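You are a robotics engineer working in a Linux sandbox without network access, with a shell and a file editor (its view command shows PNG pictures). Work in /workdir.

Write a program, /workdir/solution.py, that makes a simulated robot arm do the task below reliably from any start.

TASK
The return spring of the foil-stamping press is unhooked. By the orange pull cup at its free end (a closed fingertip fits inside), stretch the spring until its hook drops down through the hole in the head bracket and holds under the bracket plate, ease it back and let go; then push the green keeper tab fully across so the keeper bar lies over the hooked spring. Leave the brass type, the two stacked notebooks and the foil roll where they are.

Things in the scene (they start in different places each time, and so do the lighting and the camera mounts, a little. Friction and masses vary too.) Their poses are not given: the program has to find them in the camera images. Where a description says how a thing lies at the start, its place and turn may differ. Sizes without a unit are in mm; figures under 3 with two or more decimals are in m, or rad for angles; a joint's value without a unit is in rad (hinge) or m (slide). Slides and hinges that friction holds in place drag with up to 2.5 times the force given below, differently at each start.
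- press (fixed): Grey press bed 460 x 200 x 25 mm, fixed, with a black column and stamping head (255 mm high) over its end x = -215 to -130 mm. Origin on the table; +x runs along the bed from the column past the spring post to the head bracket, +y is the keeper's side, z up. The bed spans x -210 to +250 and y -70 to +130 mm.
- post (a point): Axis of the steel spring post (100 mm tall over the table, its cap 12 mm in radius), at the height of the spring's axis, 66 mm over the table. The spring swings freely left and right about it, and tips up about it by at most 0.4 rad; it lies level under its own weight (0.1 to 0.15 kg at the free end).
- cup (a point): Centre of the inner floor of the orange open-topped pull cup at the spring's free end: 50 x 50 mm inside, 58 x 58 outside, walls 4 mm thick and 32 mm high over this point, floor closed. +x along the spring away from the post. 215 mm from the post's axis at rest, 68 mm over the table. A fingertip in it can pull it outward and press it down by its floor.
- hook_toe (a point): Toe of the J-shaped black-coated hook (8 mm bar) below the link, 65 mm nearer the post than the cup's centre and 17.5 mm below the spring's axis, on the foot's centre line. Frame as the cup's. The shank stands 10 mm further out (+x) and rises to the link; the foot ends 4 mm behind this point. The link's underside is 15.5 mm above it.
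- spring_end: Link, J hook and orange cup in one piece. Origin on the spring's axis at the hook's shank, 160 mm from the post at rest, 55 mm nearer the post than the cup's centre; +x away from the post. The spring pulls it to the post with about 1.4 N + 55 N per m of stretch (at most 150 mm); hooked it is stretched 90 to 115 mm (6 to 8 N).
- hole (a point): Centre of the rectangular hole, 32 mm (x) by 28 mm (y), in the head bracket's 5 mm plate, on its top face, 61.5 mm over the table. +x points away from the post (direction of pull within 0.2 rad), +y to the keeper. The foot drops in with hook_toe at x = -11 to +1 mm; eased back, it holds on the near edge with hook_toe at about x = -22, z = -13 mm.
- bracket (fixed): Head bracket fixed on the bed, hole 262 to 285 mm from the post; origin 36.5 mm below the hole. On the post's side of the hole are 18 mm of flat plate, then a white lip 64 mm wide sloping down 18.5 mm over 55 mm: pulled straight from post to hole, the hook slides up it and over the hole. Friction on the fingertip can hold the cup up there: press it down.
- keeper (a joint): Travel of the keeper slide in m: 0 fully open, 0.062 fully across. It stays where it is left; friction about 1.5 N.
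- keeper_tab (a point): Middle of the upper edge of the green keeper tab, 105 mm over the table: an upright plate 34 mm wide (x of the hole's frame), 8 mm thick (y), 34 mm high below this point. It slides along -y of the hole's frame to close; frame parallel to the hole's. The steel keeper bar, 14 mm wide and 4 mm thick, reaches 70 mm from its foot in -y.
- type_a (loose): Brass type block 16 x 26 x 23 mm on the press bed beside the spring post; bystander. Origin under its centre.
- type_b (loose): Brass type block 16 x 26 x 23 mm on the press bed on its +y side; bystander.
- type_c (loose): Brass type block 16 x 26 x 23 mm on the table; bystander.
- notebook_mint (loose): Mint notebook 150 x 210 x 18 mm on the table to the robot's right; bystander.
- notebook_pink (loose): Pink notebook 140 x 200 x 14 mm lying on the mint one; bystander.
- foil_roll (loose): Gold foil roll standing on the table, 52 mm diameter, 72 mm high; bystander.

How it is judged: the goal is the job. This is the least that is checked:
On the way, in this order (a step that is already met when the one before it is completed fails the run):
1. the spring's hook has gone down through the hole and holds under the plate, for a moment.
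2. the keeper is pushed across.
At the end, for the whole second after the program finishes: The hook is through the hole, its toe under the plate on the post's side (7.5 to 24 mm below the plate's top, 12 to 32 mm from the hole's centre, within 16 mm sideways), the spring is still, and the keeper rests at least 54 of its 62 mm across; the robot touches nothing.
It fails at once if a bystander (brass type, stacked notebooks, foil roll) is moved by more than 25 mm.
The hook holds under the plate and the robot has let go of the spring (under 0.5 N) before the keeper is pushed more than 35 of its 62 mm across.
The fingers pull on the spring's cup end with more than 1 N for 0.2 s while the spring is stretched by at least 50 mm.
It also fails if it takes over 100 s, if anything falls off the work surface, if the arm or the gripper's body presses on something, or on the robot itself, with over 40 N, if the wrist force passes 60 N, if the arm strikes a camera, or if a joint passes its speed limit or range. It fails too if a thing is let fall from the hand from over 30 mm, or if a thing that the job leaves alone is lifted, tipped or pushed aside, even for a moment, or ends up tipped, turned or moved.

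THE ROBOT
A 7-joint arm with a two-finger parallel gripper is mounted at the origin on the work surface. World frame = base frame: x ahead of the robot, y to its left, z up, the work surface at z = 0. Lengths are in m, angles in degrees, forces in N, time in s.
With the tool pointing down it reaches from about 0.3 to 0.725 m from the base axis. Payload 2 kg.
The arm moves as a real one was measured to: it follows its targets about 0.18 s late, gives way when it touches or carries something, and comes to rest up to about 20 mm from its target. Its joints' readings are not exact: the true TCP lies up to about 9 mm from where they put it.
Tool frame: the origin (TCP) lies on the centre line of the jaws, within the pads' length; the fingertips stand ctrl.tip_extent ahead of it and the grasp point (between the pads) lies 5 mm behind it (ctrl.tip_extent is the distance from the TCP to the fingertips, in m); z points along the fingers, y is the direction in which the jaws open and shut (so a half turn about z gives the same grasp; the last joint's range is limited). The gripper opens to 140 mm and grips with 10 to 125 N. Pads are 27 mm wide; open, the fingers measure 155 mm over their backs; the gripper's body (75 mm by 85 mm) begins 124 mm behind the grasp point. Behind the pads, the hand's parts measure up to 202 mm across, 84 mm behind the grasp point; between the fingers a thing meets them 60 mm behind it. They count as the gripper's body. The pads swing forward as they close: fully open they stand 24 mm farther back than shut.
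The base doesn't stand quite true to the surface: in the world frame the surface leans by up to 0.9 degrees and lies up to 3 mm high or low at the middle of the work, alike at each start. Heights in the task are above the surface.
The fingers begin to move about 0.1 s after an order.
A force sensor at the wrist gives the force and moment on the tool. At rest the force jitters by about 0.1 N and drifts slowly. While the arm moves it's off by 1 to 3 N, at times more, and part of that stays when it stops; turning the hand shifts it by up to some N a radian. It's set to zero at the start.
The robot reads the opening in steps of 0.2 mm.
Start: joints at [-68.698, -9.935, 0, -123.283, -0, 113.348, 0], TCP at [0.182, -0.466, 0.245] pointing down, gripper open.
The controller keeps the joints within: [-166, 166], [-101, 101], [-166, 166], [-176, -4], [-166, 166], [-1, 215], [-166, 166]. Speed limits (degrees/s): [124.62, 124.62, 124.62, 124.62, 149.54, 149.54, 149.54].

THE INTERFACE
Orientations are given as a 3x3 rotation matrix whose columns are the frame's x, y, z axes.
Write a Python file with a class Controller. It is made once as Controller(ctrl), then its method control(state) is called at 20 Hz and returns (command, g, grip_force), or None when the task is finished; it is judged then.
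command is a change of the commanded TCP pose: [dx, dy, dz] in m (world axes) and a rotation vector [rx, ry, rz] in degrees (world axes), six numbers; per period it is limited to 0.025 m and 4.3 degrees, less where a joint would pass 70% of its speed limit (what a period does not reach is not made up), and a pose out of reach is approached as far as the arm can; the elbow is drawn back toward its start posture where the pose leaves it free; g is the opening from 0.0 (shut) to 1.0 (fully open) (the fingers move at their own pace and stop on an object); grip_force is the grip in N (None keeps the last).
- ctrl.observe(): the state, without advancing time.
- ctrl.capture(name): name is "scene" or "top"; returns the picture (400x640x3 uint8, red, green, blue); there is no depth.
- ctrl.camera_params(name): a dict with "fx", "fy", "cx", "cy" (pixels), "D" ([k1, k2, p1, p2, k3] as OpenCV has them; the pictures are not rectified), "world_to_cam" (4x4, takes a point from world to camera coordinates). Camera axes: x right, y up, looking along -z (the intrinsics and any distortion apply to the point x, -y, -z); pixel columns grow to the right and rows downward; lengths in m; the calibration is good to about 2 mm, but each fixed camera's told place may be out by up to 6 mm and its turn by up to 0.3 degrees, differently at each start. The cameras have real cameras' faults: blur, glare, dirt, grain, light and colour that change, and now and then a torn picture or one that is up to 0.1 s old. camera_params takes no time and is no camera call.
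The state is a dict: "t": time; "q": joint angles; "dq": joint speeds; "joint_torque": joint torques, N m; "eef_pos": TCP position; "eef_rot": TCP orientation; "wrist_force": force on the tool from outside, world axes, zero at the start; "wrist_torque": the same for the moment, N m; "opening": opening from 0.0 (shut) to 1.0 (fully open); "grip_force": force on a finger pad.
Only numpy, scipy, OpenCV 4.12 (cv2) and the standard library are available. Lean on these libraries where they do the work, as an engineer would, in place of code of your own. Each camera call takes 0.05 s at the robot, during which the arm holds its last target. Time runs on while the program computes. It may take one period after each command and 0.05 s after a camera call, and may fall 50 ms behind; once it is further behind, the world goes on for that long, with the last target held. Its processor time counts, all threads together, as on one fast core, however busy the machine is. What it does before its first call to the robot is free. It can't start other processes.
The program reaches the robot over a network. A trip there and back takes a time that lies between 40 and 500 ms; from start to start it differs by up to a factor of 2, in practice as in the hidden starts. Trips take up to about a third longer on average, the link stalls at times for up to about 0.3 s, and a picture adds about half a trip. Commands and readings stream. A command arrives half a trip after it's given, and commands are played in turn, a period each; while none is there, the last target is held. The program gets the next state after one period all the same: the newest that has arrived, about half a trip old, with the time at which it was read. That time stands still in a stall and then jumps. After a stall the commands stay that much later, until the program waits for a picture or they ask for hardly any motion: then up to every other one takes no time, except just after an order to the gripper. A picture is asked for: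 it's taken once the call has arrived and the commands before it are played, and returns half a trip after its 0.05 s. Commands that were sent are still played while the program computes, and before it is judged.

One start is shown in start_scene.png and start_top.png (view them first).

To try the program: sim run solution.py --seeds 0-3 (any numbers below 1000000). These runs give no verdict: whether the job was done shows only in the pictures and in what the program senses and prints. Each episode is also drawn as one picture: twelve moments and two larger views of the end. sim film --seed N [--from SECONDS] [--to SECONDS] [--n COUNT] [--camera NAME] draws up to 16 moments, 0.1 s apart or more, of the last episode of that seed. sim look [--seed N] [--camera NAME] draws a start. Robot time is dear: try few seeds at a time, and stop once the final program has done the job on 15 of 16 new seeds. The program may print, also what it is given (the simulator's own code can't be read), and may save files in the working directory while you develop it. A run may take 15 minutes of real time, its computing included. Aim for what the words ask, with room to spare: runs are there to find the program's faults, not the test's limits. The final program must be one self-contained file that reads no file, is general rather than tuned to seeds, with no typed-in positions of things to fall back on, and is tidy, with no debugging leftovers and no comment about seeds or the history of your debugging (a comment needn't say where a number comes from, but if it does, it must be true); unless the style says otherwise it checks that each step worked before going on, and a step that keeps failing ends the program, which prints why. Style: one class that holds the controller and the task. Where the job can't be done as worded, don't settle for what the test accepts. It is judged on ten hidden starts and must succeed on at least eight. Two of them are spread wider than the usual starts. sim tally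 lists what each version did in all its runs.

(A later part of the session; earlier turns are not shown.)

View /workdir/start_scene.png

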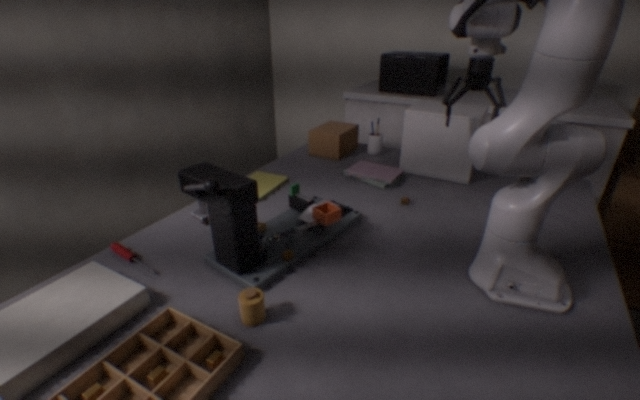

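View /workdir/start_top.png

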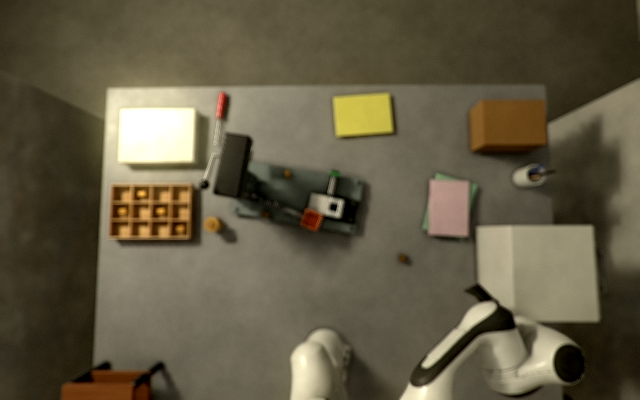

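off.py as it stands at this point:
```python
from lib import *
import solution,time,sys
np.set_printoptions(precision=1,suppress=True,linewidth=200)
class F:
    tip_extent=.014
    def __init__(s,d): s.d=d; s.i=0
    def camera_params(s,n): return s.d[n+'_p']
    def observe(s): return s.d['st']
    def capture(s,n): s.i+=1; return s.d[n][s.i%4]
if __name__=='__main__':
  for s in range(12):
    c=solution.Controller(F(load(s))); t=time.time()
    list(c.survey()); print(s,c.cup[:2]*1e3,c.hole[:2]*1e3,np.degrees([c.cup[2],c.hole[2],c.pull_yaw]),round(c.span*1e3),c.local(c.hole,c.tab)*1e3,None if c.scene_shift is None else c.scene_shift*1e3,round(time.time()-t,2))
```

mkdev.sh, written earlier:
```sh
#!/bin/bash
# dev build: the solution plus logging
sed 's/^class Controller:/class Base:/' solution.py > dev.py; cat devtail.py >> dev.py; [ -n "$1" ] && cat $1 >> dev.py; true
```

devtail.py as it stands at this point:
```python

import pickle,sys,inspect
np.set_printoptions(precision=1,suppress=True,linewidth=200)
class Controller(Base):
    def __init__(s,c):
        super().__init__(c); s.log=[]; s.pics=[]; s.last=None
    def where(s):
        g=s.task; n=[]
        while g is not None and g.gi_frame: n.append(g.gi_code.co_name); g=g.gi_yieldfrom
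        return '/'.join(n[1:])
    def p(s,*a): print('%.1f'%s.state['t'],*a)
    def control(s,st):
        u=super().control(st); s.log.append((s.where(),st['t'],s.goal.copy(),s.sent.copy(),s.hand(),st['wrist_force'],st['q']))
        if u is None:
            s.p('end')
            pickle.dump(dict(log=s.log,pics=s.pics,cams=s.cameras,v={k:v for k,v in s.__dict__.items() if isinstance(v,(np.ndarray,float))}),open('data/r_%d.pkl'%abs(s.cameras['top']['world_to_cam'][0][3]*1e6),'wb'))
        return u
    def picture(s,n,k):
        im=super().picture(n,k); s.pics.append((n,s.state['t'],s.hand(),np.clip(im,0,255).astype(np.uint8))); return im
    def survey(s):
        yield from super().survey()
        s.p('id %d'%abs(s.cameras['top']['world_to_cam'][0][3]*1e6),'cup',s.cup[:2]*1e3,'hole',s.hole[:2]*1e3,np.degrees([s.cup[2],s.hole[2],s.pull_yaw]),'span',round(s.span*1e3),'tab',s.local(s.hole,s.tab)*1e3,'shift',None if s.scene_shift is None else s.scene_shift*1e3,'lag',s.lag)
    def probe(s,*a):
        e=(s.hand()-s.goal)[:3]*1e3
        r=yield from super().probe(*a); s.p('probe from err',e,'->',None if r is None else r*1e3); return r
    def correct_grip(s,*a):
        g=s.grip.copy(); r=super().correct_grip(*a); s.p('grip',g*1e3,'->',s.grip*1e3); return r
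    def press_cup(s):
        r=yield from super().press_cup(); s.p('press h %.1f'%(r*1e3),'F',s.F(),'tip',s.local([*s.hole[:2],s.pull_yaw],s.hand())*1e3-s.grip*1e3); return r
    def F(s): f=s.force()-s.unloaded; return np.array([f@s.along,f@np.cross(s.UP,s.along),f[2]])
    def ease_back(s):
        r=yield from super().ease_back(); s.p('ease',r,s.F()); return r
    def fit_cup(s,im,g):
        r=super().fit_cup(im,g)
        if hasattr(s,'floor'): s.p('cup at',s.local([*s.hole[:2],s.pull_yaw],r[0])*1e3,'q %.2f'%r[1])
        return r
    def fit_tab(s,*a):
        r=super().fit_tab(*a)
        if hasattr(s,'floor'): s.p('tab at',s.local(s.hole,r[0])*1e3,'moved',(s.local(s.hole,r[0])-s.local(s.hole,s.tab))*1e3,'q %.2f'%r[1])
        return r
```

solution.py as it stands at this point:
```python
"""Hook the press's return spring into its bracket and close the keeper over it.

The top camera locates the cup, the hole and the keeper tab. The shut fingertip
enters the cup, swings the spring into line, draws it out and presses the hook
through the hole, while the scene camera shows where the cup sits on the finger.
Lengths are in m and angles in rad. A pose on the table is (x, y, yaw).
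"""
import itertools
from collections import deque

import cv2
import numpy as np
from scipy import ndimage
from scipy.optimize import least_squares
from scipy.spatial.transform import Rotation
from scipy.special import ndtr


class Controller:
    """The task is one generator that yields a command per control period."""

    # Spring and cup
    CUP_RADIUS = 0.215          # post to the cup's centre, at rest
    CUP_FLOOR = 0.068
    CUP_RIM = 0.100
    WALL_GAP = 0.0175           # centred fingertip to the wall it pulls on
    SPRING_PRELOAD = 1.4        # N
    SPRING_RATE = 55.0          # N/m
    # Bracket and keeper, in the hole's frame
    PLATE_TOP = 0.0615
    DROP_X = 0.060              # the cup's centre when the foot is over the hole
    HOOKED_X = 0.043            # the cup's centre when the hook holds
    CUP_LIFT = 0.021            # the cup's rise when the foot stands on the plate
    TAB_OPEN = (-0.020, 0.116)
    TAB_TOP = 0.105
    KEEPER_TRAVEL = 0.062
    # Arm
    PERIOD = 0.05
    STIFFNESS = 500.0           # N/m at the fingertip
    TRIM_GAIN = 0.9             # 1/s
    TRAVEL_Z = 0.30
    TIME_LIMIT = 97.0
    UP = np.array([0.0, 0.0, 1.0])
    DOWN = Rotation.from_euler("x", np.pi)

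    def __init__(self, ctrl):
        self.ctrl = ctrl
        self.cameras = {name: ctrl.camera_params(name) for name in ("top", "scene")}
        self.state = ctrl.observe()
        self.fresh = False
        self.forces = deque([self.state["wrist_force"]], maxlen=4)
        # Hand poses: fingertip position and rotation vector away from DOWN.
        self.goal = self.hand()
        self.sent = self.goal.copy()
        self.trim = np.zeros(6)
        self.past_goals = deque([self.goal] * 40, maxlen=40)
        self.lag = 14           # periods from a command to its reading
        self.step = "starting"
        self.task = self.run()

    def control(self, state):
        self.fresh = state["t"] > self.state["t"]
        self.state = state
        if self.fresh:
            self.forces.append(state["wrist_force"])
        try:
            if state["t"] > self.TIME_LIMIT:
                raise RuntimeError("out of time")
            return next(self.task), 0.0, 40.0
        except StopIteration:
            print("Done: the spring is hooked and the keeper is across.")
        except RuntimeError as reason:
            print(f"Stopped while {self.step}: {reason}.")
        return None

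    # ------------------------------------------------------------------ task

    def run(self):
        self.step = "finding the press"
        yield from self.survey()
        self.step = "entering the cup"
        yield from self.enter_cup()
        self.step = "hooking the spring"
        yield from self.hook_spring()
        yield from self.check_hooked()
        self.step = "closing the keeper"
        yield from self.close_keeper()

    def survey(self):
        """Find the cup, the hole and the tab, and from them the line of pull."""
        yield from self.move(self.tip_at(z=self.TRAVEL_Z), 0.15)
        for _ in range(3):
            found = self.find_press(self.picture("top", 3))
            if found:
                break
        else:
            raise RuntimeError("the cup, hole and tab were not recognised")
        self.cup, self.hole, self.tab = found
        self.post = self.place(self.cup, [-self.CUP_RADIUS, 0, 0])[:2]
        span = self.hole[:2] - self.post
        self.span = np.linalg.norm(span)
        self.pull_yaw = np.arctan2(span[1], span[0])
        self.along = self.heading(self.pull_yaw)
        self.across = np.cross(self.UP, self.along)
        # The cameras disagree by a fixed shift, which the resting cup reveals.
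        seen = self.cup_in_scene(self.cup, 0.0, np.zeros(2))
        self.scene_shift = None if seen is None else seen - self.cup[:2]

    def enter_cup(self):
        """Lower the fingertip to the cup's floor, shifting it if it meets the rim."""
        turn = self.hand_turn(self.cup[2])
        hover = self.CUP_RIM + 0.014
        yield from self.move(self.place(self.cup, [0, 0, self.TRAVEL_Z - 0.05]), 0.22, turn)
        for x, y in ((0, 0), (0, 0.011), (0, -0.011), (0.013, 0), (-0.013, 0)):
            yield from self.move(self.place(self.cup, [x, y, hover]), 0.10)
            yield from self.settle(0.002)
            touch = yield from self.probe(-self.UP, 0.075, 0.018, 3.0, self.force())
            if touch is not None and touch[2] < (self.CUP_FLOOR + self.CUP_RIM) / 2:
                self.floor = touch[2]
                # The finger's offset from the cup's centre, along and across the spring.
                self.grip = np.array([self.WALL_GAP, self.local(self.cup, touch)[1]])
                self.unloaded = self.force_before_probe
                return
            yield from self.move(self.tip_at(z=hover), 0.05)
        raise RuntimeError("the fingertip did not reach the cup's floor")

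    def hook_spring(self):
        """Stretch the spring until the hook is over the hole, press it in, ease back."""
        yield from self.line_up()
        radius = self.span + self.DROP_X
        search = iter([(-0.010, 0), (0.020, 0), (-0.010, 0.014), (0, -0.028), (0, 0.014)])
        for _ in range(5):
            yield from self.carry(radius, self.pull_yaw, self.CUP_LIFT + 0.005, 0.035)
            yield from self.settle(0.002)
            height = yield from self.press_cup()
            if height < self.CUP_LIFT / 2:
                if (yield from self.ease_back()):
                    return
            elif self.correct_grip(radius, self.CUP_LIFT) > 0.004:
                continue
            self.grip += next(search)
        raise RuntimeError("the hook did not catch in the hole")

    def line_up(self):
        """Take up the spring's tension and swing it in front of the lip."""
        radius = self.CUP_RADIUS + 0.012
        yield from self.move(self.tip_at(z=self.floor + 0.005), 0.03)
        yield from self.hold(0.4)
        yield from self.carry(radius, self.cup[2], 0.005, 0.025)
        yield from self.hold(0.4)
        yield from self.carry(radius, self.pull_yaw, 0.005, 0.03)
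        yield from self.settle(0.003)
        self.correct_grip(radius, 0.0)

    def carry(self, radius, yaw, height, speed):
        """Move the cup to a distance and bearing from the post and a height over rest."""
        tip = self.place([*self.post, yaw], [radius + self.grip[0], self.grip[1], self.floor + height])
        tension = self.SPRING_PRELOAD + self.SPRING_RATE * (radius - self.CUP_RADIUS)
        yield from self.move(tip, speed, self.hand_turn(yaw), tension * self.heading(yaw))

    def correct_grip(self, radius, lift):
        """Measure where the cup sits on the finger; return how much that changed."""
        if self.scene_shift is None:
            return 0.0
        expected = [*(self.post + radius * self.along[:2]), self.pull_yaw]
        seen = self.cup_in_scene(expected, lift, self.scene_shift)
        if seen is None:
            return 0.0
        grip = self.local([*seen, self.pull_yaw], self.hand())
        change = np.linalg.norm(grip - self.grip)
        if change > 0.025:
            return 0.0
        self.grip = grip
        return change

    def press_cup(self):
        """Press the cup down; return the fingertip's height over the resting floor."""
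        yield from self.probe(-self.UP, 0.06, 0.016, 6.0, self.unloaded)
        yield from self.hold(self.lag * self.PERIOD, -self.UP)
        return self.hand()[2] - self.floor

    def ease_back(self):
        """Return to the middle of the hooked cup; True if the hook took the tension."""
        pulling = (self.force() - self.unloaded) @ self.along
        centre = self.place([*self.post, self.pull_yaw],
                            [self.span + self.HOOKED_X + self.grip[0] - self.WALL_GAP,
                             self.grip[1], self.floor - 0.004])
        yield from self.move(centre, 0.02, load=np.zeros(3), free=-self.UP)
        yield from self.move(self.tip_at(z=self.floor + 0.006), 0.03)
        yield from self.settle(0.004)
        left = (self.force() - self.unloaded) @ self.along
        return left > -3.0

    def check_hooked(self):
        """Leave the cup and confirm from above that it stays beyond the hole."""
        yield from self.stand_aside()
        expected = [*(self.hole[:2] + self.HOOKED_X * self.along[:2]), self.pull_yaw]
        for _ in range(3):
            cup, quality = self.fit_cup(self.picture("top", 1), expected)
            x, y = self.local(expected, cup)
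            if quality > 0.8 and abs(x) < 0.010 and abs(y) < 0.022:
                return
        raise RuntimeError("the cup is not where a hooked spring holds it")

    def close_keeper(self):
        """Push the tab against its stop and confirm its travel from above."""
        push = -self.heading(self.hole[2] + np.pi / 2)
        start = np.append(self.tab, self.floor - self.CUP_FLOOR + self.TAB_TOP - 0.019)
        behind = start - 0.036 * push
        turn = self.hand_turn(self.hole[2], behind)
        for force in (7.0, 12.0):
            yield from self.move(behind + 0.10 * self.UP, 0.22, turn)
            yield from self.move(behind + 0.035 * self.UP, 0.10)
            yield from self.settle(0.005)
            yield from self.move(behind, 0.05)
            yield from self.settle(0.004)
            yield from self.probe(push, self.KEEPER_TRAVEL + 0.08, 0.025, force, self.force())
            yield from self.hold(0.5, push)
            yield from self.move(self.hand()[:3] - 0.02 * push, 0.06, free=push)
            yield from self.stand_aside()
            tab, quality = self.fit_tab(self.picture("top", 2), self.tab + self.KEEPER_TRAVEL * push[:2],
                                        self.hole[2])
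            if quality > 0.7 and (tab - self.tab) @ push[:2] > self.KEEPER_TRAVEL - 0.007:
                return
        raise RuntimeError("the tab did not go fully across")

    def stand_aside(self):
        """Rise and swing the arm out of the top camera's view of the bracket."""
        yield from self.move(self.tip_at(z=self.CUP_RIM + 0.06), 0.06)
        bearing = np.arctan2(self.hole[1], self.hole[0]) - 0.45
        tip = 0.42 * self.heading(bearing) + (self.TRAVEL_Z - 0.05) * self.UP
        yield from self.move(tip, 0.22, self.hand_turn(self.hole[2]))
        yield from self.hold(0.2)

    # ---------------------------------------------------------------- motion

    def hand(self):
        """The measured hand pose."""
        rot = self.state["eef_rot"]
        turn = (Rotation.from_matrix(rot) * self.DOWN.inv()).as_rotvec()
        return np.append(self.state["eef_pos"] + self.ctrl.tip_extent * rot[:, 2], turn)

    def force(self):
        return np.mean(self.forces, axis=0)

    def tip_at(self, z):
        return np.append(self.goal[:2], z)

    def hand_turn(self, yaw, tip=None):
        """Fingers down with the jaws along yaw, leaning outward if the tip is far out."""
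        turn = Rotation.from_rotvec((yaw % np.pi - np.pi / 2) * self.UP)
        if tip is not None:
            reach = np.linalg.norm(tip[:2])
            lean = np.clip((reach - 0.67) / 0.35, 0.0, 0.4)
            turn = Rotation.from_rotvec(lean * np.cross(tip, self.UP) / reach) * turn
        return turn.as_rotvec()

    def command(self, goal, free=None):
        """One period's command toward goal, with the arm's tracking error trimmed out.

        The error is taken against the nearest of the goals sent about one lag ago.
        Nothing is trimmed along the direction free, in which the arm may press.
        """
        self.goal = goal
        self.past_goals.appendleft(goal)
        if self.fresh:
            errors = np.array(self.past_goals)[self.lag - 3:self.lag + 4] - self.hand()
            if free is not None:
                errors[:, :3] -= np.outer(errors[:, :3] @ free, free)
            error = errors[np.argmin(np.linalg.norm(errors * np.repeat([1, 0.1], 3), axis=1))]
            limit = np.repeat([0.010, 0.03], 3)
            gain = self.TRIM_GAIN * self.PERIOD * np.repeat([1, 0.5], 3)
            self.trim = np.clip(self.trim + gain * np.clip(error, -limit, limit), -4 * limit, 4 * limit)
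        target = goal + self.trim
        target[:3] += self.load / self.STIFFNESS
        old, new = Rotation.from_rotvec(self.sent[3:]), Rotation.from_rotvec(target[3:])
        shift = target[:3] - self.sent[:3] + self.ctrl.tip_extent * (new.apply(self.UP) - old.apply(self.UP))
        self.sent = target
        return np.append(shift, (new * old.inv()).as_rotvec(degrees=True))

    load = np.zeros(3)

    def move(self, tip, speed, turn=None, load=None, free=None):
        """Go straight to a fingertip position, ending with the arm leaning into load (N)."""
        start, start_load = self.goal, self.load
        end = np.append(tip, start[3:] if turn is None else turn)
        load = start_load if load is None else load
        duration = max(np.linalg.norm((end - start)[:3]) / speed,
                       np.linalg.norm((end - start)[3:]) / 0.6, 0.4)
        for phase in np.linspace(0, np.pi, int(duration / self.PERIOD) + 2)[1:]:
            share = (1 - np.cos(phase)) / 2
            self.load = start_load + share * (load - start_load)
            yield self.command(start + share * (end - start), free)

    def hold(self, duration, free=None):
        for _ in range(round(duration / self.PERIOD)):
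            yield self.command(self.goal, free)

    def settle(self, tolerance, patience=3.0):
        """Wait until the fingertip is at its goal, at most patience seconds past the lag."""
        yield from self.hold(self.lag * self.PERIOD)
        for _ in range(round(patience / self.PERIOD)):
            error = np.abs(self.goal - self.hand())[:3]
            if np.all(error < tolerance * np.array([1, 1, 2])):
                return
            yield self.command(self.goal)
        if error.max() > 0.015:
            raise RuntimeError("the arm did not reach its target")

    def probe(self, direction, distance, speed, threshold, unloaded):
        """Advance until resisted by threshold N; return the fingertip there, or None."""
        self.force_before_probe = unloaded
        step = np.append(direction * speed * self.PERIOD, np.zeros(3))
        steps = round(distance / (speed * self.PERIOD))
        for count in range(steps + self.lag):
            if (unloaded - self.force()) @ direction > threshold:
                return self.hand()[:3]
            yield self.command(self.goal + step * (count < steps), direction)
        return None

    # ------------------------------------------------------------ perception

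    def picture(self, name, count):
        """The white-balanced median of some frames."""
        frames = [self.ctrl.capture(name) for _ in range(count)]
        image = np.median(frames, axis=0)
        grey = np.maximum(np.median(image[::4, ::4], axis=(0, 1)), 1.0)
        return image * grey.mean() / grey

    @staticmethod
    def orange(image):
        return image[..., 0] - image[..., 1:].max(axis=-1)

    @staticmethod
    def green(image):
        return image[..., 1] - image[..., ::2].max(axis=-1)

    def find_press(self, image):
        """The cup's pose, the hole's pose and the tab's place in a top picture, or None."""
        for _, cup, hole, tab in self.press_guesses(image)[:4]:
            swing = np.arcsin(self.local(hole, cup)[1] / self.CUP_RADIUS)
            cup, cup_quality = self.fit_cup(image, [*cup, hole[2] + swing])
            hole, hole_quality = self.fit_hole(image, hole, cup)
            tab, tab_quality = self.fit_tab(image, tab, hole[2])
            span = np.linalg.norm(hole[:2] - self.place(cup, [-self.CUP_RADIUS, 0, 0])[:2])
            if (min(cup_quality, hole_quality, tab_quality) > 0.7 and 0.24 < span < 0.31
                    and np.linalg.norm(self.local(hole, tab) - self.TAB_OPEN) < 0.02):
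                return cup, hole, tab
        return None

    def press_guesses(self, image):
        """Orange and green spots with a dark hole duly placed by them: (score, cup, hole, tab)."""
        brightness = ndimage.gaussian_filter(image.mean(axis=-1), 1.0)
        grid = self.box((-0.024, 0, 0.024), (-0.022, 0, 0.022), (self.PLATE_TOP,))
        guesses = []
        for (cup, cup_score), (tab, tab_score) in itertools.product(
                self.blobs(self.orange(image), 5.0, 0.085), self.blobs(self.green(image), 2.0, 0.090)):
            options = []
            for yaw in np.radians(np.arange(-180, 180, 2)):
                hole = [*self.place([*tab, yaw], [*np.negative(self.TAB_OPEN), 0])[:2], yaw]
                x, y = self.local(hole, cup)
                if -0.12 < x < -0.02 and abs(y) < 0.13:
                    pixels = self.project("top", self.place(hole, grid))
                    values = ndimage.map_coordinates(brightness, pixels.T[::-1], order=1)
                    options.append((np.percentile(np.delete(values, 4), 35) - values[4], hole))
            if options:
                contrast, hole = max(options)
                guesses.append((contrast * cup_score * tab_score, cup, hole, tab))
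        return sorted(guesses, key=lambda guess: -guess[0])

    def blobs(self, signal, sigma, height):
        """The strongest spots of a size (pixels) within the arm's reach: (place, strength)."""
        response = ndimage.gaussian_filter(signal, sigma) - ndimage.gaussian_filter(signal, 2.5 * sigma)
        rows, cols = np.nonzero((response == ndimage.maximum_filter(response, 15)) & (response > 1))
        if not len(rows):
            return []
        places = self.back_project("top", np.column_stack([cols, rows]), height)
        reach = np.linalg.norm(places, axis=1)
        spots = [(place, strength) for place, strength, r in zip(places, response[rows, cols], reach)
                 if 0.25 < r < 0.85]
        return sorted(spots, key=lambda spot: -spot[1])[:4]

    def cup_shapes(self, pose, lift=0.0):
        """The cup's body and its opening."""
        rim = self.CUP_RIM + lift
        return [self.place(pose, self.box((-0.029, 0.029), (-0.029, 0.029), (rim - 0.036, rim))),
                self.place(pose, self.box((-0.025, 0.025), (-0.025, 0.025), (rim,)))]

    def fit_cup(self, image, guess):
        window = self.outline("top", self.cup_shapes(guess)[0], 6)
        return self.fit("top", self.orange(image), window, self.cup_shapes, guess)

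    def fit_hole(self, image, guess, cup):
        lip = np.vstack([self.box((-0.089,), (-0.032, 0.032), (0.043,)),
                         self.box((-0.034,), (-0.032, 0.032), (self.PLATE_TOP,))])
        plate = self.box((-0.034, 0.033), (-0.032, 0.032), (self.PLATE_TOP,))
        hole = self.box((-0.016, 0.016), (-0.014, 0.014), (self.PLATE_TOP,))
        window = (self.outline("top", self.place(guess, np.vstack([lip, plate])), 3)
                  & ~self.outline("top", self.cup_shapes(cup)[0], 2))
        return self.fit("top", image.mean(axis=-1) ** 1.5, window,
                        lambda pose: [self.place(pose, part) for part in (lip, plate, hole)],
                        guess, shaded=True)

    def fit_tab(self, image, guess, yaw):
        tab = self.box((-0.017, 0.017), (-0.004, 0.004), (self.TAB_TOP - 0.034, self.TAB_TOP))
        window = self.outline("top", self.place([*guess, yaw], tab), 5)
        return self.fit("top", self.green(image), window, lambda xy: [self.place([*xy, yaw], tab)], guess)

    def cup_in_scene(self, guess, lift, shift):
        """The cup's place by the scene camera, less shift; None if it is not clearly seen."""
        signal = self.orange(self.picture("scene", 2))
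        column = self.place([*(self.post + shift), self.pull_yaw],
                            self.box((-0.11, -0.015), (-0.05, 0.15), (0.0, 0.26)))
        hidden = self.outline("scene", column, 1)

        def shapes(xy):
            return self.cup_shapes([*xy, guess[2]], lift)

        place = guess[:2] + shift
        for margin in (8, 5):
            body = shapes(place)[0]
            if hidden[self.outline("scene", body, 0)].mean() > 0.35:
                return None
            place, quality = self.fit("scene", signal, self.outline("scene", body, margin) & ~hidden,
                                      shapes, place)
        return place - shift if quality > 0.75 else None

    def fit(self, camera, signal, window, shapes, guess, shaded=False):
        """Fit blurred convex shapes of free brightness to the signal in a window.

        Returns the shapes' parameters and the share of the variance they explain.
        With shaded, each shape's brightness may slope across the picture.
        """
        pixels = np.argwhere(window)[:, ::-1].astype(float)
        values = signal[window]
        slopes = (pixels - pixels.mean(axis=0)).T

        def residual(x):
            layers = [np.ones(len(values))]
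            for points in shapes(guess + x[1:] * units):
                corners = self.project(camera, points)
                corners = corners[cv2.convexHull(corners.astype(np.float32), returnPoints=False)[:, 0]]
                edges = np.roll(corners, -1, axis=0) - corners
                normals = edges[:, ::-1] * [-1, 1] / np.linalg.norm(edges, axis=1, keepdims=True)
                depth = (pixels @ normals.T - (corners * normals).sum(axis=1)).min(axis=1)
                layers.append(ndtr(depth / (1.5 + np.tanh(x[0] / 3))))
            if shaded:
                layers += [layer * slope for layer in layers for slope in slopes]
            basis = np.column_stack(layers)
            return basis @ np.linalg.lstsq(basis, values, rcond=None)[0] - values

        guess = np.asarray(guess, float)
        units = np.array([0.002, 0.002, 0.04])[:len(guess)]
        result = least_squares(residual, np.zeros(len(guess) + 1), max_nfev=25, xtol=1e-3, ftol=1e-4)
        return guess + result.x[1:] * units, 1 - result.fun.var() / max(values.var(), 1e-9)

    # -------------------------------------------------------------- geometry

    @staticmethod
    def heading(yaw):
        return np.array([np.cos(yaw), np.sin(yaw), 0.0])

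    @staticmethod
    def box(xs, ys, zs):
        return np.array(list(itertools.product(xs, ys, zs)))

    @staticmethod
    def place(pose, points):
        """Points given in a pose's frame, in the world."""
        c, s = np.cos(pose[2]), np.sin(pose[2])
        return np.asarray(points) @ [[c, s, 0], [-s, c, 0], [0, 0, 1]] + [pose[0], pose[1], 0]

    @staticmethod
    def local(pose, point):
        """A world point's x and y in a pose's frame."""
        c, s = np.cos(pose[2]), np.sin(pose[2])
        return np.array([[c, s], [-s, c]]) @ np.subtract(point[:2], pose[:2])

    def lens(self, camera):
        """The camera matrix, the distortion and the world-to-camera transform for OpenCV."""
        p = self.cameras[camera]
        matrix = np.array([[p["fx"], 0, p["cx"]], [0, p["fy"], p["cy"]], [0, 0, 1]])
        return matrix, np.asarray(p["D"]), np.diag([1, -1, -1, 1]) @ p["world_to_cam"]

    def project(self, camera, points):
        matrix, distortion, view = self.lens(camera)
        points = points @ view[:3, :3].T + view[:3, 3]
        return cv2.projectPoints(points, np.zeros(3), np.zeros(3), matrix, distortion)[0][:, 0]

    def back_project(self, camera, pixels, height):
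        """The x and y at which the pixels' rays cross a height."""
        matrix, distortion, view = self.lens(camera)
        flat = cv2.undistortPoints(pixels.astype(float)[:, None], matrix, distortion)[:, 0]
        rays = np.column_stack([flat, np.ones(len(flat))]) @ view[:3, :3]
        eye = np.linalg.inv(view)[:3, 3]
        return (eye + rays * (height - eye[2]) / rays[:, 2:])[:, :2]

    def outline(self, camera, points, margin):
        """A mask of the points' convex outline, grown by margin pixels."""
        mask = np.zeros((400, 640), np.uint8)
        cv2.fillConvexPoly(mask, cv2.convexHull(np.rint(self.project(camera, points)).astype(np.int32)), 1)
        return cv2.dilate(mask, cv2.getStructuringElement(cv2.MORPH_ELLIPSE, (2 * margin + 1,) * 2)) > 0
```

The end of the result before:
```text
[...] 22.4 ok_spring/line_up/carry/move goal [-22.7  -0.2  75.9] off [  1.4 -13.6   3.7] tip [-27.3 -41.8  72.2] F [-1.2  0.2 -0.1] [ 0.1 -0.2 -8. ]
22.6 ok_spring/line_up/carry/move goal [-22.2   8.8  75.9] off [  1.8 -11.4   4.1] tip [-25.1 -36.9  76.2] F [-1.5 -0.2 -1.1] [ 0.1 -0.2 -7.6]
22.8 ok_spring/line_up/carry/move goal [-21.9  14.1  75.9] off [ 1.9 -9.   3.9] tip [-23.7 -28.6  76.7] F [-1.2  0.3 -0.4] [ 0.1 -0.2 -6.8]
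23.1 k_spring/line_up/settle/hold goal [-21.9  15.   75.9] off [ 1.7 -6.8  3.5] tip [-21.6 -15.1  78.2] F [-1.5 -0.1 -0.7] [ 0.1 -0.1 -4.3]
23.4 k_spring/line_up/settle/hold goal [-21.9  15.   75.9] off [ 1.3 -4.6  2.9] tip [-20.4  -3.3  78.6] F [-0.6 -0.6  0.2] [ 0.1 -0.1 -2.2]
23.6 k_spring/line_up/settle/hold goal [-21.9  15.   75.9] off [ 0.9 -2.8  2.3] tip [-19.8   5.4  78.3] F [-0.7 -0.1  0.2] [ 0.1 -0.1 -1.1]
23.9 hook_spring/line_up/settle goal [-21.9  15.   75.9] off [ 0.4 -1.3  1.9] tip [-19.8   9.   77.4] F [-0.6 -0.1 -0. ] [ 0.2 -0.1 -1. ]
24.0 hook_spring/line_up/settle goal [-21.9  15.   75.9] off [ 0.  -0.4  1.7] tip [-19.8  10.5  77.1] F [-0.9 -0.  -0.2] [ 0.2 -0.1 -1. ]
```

```bash
cd /workdir; python3 - <<'E'
s=open('solution.py').read()
a=s.index("    def enter_cup"); b=s.index("    # ------------------------------------------------------------ perception")
s=s[:a]+'''    def enter_cup(self):
        """Lower the fingertip to the cup's floor, shifting it if it meets the rim."""
        hover = self.CUP_RIM + 0.022
        yield from self.move(self.place(self.cup, [0, 0, self.TRAVEL_Z - 0.06]), 0.22,
                             self.hand_turn(self.cup[2]))
        for x, y in ((0, 0), (0, 0.012), (0, -0.012), (0.014, 0), (-0.014, 0)):
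            yield from self.move(self.place(self.cup, [x, y, hover]), 0.10, free=[self.UP])
            yield from self.settle(0.003, free=[self.UP])
            self.unloaded = self.force()
            touch = yield from self.probe(-self.UP, 0.085, 0.02, 2.5, self.unloaded)
            if touch is not None and touch[2] < (self.CUP_FLOOR + self.CUP_RIM) / 2:
                self.floor = touch[2]
                # The finger's offset from the cup's centre, along and across the spring.
                self.grip = np.array([self.WALL_GAP, self.local(self.cup, touch)[1]])
                yield from self.release(self.floor + 0.009)
                return
            yield from self.release(hover + 0.01)
        raise RuntimeError("the fingertip did not reach the cup's floor")

    def hook_spring(self):
        """Stretch the spring until the hook is over the hole, press it in, ease back."""
        yield from self.line_up()
        radius = self.span + self.DROP_X
        height = self.CUP_LIFT + 0.005
        yield from self.carry(self.span + self.LIP_TOP_X, self.pull_yaw, height, 0.04)
        for shift in ((-0.010, 0), (0.020, 0), (-0.010, 0.014), (0, -0.028), (0, 0.014), (0, 0)):
            yield from self.carry(radius, self.pull_yaw, height, 0.03)
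            yield from self.settle(0.003)
            if (yield from self.press_cup()) and (yield from self.ease_back()):
                return
            yield from self.release(self.floor + height)
            if self.correct_grip(self.CUP_LIFT) < 0.004:
                self.grip += shift
        raise RuntimeError("the hook did not catch in the hole")

    def line_up(self):
        """Take up the spring's tension and swing it in front of the lip."""
        radius = self.CUP_RADIUS + 0.014
        yield from self.carry(radius, self.cup[2], 0.007, 0.03)
        yield from self.hold(0.4)
        for _ in range(3):
            yield from self.carry(radius, self.pull_yaw, 0.007, 0.03)
            yield from self.settle(0.004)
            self.correct_grip(0.0)
            # Only a stretched spring shows that the finger bears on the cup's wall.
            if self.carried_cup()[0] > self.CUP_RADIUS + 0.004:
                return
        raise RuntimeError("the fingertip does not draw the cup")

    def carry(self, radius, yaw, height, speed):
        """Move the cup to a distance and bearing from the post, the tip to a height over rest."""
        tip = self.place([*self.post, yaw], [radius + self.grip[0], self.grip[1], self.floor + height])
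        tension = self.SPRING_PRELOAD + self.SPRING_RATE * (radius - self.CUP_RADIUS)
        yield from self.move(tip, speed, self.hand_turn(yaw), tension * self.heading(yaw))

    def carried_cup(self):
        """The cup's offset from the post, along and across the line of pull."""
        return self.local([*self.post, self.pull_yaw], self.hand()) - self.grip

    def correct_grip(self, lift):
        """Measure where the cup sits on the finger; return how much that changed."""
        if self.scene_shift is None:
            return 0.0
        expected = self.place([*self.post, self.pull_yaw], [*self.carried_cup(), 0])[:2]
        seen = self.cup_in_scene([*expected, self.pull_yaw], lift, self.scene_shift)
        if seen is None or np.linalg.norm(expected - seen) > 0.03:
            return 0.0
        self.grip = self.local([*seen, self.pull_yaw], self.hand())
        return np.linalg.norm(expected - seen)

    def press_cup(self):
        """Press the cup down; True if it sinks to its resting height."""
        yield from self.probe(-self.UP, 0.07, 0.018, 4.0, self.unloaded)
        yield from self.hold(self.LAG * self.PERIOD, self.ALL_FREE)
        return self.hand()[2] - self.floor < self.CUP_LIFT / 3

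    def ease_back(self):
        """Return to the middle of the hooked cup; True if the hook took the tension."""
        centre = self.place([*self.post, self.pull_yaw],
                            [self.span + self.HOOKED_X + self.grip[0] - self.WALL_GAP,
                             self.grip[1], self.floor - 0.006])
        yield from self.move(centre, 0.02, load=np.zeros(3), free=self.ALL_FREE)
        yield from self.move(self.tip_at(z=self.floor + 0.006), 0.03, free=self.ALL_FREE)
        yield from self.settle(0.004)
        return (self.unloaded - self.force()) @ self.along < 3.0

    def check_hooked(self):
        """Leave the cup and confirm from above that it stays beyond the hole."""
        yield from self.stand_aside()
        expected = [*(self.hole[:2] + self.HOOKED_X * self.along[:2]), self.pull_yaw]
        for _ in range(3):
            cup, quality = self.fit_cup(self.picture("top", 1), expected)
            x, y = self.local(expected, cup)
            if quality > 0.7 and abs(x) < 0.010 and abs(y) < 0.022:
                return
        raise RuntimeError("the cup is not where a hooked spring holds it")

    def close_keeper(self):
        """Push the tab against its stop and confirm its travel from above."""
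        push = -self.heading(self.hole[2] + np.pi / 2)
        behind = np.append(self.tab, self.floor - self.CUP_FLOOR + self.TAB_TOP - 0.017) - 0.040 * push
        shut_y = self.TAB_OPEN[1] - self.KEEPER_TRAVEL
        shut = self.place(self.hole, [self.local(self.hole, self.tab)[0], shut_y, 0])[:2]
        for force in (6.5, 12.0):
            yield from self.move(behind + 0.10 * self.UP, 0.22, self.hand_turn(self.hole[2], behind))
            yield from self.move(behind + 0.040 * self.UP, 0.10)
            yield from self.settle(0.005, free=[self.UP])
            yield from self.move(behind, 0.045)
            yield from self.settle(0.005)
            yield from self.probe(push, self.KEEPER_TRAVEL + 0.09, 0.025, force, self.force())
            yield from self.hold(0.4, self.ALL_FREE)
            yield from self.move(self.hand()[:3] - 0.02 * push, 0.08, free=self.ALL_FREE)
            yield from self.stand_aside()
            tab, quality = self.fit_tab(self.picture("top", 2), shut, self.hole[2])
            if quality > 0.6 and self.local(self.hole, tab)[1] < shut_y + 0.006:
                return
        raise RuntimeError("the tab did not go fully across")

    def stand_aside(self):
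        """Rise and swing the arm out of the top camera's view of the bracket."""
        yield from self.move(self.tip_at(z=self.CUP_RIM + 0.07), 0.06, free=self.ALL_FREE)
        bearing = np.arctan2(self.hole[1], self.hole[0]) - 0.45
        tip = 0.42 * self.heading(bearing) + (self.TRAVEL_Z - 0.03) * self.UP
        yield from self.move(tip, 0.2, self.hand_turn(self.hole[2]))
        yield from self.hold(0.2)

    # ---------------------------------------------------------------- motion

    def hand(self):
        """The measured hand pose."""
        rot = self.state["eef_rot"]
        turn = (Rotation.from_matrix(rot) * self.DOWN.inv()).as_rotvec()
        return np.append(self.state["eef_pos"] + self.ctrl.tip_extent * rot[:, 2], turn)

    def force(self):
        return np.mean(self.forces, axis=0)

    def tip_at(self, z):
        return np.append(self.goal[:2], z)

    def hand_turn(self, yaw, tip=None):
        """Fingers down with the jaws along yaw, leaning outward if the tip is far out."""
        turn = Rotation.from_rotvec((yaw % np.pi - np.pi / 2) * self.UP)
        if tip is not None:
            reach = np.linalg.norm(tip[:2])
            lean = np.clip((reach - 0.67) / 0.35, 0.0, 0.4)
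            turn = Rotation.from_rotvec(lean * np.cross(tip, self.UP) / reach) * turn
        return turn.as_rotvec()

    def tracking_error(self, free):
        """Goal less hand, for the nearest goal of about one lag ago, without free directions."""
        errors = np.array(self.past_goals)[self.LAG - 3:self.LAG + 4] - self.hand()
        for direction in free:
            errors[:, :3] -= np.outer(errors[:, :3] @ direction, direction)
        return errors[np.argmin(np.linalg.norm(errors[:, :3], axis=1))]

    def command(self, goal, free):
        """One period's command toward goal, with the arm's sag and friction trimmed out.

        Nothing is trimmed along the directions in free, where the arm may press,
        and the trim fades during fast moves, where it cannot be measured.
        """
        self.goal = goal
        self.past_goals.appendleft(goal)
        speeds = np.linalg.norm(np.diff(self.past_goals, axis=0)[:, :3], axis=1) / self.PERIOD
        if speeds[0] > 0.2:
            self.trim *= 0.9
        elif self.fresh and speeds[self.LAG - 3:].max() < 0.08 and len(free) < 3:
            limit = np.repeat([0.010, 0.03], 3)
            gain = self.TRIM_GAIN * self.PERIOD * np.repeat([1, 0.3], 3)
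            change = gain * np.clip(self.tracking_error(free), -limit, limit)
            self.trim = np.clip(self.trim + change, -3 * limit, 3 * limit)
        target = goal + self.trim
        target[:3] += self.load / self.STIFFNESS
        old, new = Rotation.from_rotvec(self.sent[3:]), Rotation.from_rotvec(target[3:])
        swing = self.ctrl.tip_extent * (new.apply(self.UP) - old.apply(self.UP))
        shift = target[:3] - self.sent[:3] + swing
        self.sent = target
        return np.append(shift, (new * old.inv()).as_rotvec(degrees=True))

    def move(self, tip, speed, turn=None, load=None, free=()):
        """Go straight to a fingertip position, ending with the arm leaning into load (N)."""
        start, start_load = self.goal, self.load
        end = np.append(tip, start[3:] if turn is None else turn)
        load = start_load if load is None else load
        duration = max(np.linalg.norm((end - start)[:3]) / speed,
                       np.linalg.norm((end - start)[3:]) / 0.6, 0.4)
        for phase in np.linspace(0, np.pi, int(duration / self.PERIOD) + 2)[1:]:
            share = (1 - np.cos(phase)) / 2
            self.load = start_load + share * (load - start_load)
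            yield self.command(start + share * (end - start), free)

    def hold(self, duration, free=()):
        for _ in range(round(duration / self.PERIOD)):
            yield self.command(self.goal, free)

    def release(self, z):
        """Rise from a press to a height and let the arm spring back."""
        yield from self.move(self.tip_at(z), 0.09, free=self.ALL_FREE)
        yield from self.hold(self.LAG * self.PERIOD, self.ALL_FREE)

    def settle(self, tolerance, free=()):
        """Give the fingertip a few seconds to come within tolerance of its goal."""
        yield from self.hold((self.LAG + 3) * self.PERIOD, free)
        for _ in range(round(2.5 / self.PERIOD)):
            error = np.abs(self.tracking_error(free)[:3])
            if np.all(error < tolerance * np.array([1, 1, 2])):
                return
            yield self.command(self.goal, free)
        if error.max() > 0.02:
            raise RuntimeError("the arm did not reach its target")

    def probe(self, direction, distance, speed, threshold, unloaded):
        """Advance until resisted by threshold N; return the fingertip there, or None."""
        step = np.append(direction * speed * self.PERIOD, np.zeros(3))
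        steps = round(distance / (speed * self.PERIOD))
        for count in range(steps + self.LAG):
            if (unloaded - self.force()) @ direction > threshold:
                return self.hand()[:3]
            yield self.command(self.goal + step * (count < steps), [direction])
        return None

'''+s[b:]
s=s.replace("""        self.past_goals = deque([self.goal] * 40, maxlen=40)
        self.lag = 14           # periods from a command to its reading
""","""        self.load = np.zeros(3)
        self.past_goals = deque([self.goal] * (self.LAG + 6), maxlen=self.LAG + 6)
""")
s=s.replace("    STIFFNESS =","    LAG = 14                    # periods from a command to the reading that shows it\n    STIFFNESS =")
s=s.replace("    DOWN = ","    ALL_FREE = np.eye(3)\n    DOWN = ")
s=s.replace("    DROP_X =","    LIP_TOP_X = 0.021           # the cup's centre when the foot has climbed the lip\n    DROP_X =")
s=s.replace("TAB_OPEN = (-0.020, 0.116)","TAB_OPEN = (-0.020, 0.120)")
s=s.replace("""        span = self.hole[:2] - self.post""","""        span = self.hole[:2] - self.post""").replace("        self.across = np.cross(self.UP, self.along)\n","")
open('solution.py','w').write(s)
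t=open('devtail.py').read()
t=t.replace(",'lag',s.lag","").replace("'press h %.1f'%(r*1e3)","'press',r,'h %.1f'%((s.hand()[2]-s.floor)*1e3)").replace("st['q']))","st['wrist_torque']))").replace("s.grip*1e3); return r\n    def press","s.grip*1e3,'cup',s.carried_cup()*1e3); return r\n    def press")
open('devtail.py','w').write(t)
E
python3 -c "
from off import *
L=[]
for s in range(12):
    d=load(s); c=solution.Controller(F(d)); list(c.survey())
    im=gam(np.median(d['scene'],0),.6); p=d['scene_p']; ctr=proj(p,[*(c.post+c.hole[:2])/2,.1])[0]; k=3
    o=crop(im,ctr,150,110,k)
    def dr(P,col):
        uv=(proj(p,P)-ctr+[75,55])*k; cv2.polylines(o,[cv2.convexHull(uv.astype(np.int32))],True,col,1)
    dr(c.place([*(c.post+c.scene_shift),c.pull_yaw],c.box((-.11,-.015),(-.05,.15),(0,.26))),(255,255,0))
    dr(c.cup_shapes([*(c.post+c.scene_shift+.229*c.along[:2]),c.pull_yaw])[0],(0,255,255))
    L.append(o)
save('pics/e.png',grid(L,4))
"; ./mkdev.sh; sim run dev.py --seeds 2-5
```

View /workdir/pics/e.png

```text
seed 2: ran (51.83 s, 0.32 s of it while the program computed)
  peaks (forces smoothed over 0.04 s; joint_speed as a share of its limit): {'wrist_N': 15.87, 'joint_speed': 0.33}
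  printed:
    0.3 id 35602 cup [ 462.9 -127.4] hole [ 518.  -202.7] [-114.6 -105.9  -97.2] span 273 tab [-21.5 112.6] shift [-16.4  20.1]
    11.4 probe from err [-1.3  2.4  0. ] -> [ 464.9 -128.4   69.3]
    17.6 grip [17.5  2.2] -> [21.5 -5.3] cup [226.5   3.8]
    25.3 probe from err [-1.4  2.2 -2.4] -> [ 503.6 -283.    72.4]
    26.0 press True h 0.3 F [-8.8 -1.8 10.3] tip [60.9  4.8]
    30.9 ease True [ 0.6  0.8 -0.6]
    34.0 cup at [47.8  8.2] q 0.95
    44.5 probe from err [-1.2 -1.6  1.6] -> [ 594.2 -202.8   91. ]
    49.0 tab at [-20.   56.5] moved [  1.6 -56.1] q 0.91
    Done: the spring is hooked and the keeper is across.
    49.0 end
seed 3: ran (65.23 s, 0.17 s of it while the program computed)
  peaks (forces smoothed over 0.04 s; joint_speed as a share of its limit): {'wrist_N': 20.2, 'joint_speed': 0.32}
  printed:
    0.2 id 13587 cup [ 477.7 -173. ] hole [ 516.8 -216.7] [-99.8 -91.6 -89.4] span 256 tab [-15.2 119.4] shift [-2.4 16.5]
    12.4 probe from err [-1.   2.9 -0.3] -> [ 479.  -173.7   69.1]
    17.6 grip [17.5  1.4] -> [ 11.1 -17.6] cup [237.8  15. ]
    25.8 probe from err [-2.8 -1.7  0.1] -> [ 500.  -289.1   94.3]
    26.5 press False h 14.6 F [-3.4  0.7  0.2] tip [65.  -0.3]
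    27.7 grip [ 11.1 -17.6] -> [ 11.1 -17.6] cup [317.    5.1]
    36.3 probe from err [-1.6 -6.  10.1] -> [ 498.7 -272.3   67.7]
    37.0 press True h -1.5 F [-0.9 -0.  10.6] tip [54.4 -1. ]
    43.0 ease True [11.8  1.3 -4.6]
    46.1 cup at [49.4 -9.1] q 0.96
    57.2 probe from err [-1.2 -1.5  1.4] -> [ 596.9 -202.7   91.6]
    61.8 tab at [-16.3  58.9] moved [ -1.1 -60.5] q 0.95
    Done: the spring is hooked and the keeper is across.
    61.8 end
seed 4: ran (54.75 s, 0.23 s of it while the program computed)
  peaks (forces smoothed over 0.04 s; joint_speed as a share of its limit): {'wrist_N': 15.79, 'joint_speed': 0.36}
  printed:
    0.3 id 13923 cup [511.   26.7] hole [528.1 -36.8] [-108.1 -104.  -100.5] span 272 tab [-20.5 116.7] shift [3.3 2.2]
    12.2 probe from err [-1.6  1.6 -0.1] -> [513.1  25.9  70.5]
    17.7 grip [17.5  2.3] -> [20.8 -4.4] cup [226.7   3.1]
    28.4 probe from err [-3.   1.4 -1. ] -> [ 512.6 -116.1   73. ]
    29.2 press True h -0.3 F [-8.2 -1.2  9.6] tip [60.   5.7]
    34.3 ease True [0.5 1.6 1.4]
    37.3 cup at [47.8 -5.7] q 0.96
    47.5 probe from err [-0.6 -1.2  1.7] -> [616.4 -38.2  91.8]
    51.9 tab at [-19.   59.2] moved [  1.6 -57.5] q 0.94
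    Done: the spring is hooked and the keeper is across.
    51.9 end
seed 5: ran (52.43 s, 0.18 s of it while the program computed)
  peaks (forces smoothed over 0.04 s; joint_speed as a share of its limit): {'wrist_N': 16.24, 'joint_speed': 0.33}
  printed:
    0.1 id 17022 cup [469.8 -76.9] hole [ 532.4 -141.8] [-112.8 -101.6  -94.5] span 264 tab [-23.5 112.3] shift [6.  1.6]
    11.6 probe from err [-1.5  2.1  0.3] -> [472.1 -78.   69.4]
    17.7 grip [17.5  2.5] -> [25.  -3.4] cup [222.9   2.7]
    26.7 probe from err [ 1.  -1.5 -5.9] -> [ 522.6 -227.6   75.8]
    27.4 press True h 2.4 F [-6.8 -0.5  7.3] tip [61.7  2.4]
    31.8 ease True [2.  0.9 0. ]
    34.8 cup at [44.6  0.6] q 0.96
    45.0 probe from err [-0.9 -1.7  1.8] -> [ 617.3 -135.8   91.4]
    49.6 tab at [-20.8  58.3] moved [  2.6 -54. ] q 0.95
    Done: the spring is hooked and the keeper is across.
    49.6 end
seed 2 drawn, picture: /workdir/pics/film_21_2.png
seed 3 drawn, picture: /workdir/pics/film_21_3.png
seed 4 drawn, picture: /workdir/pics/film_21_4.png
seed 5 drawn, picture: /workdir/pics/film_21_5.png
4 run
```

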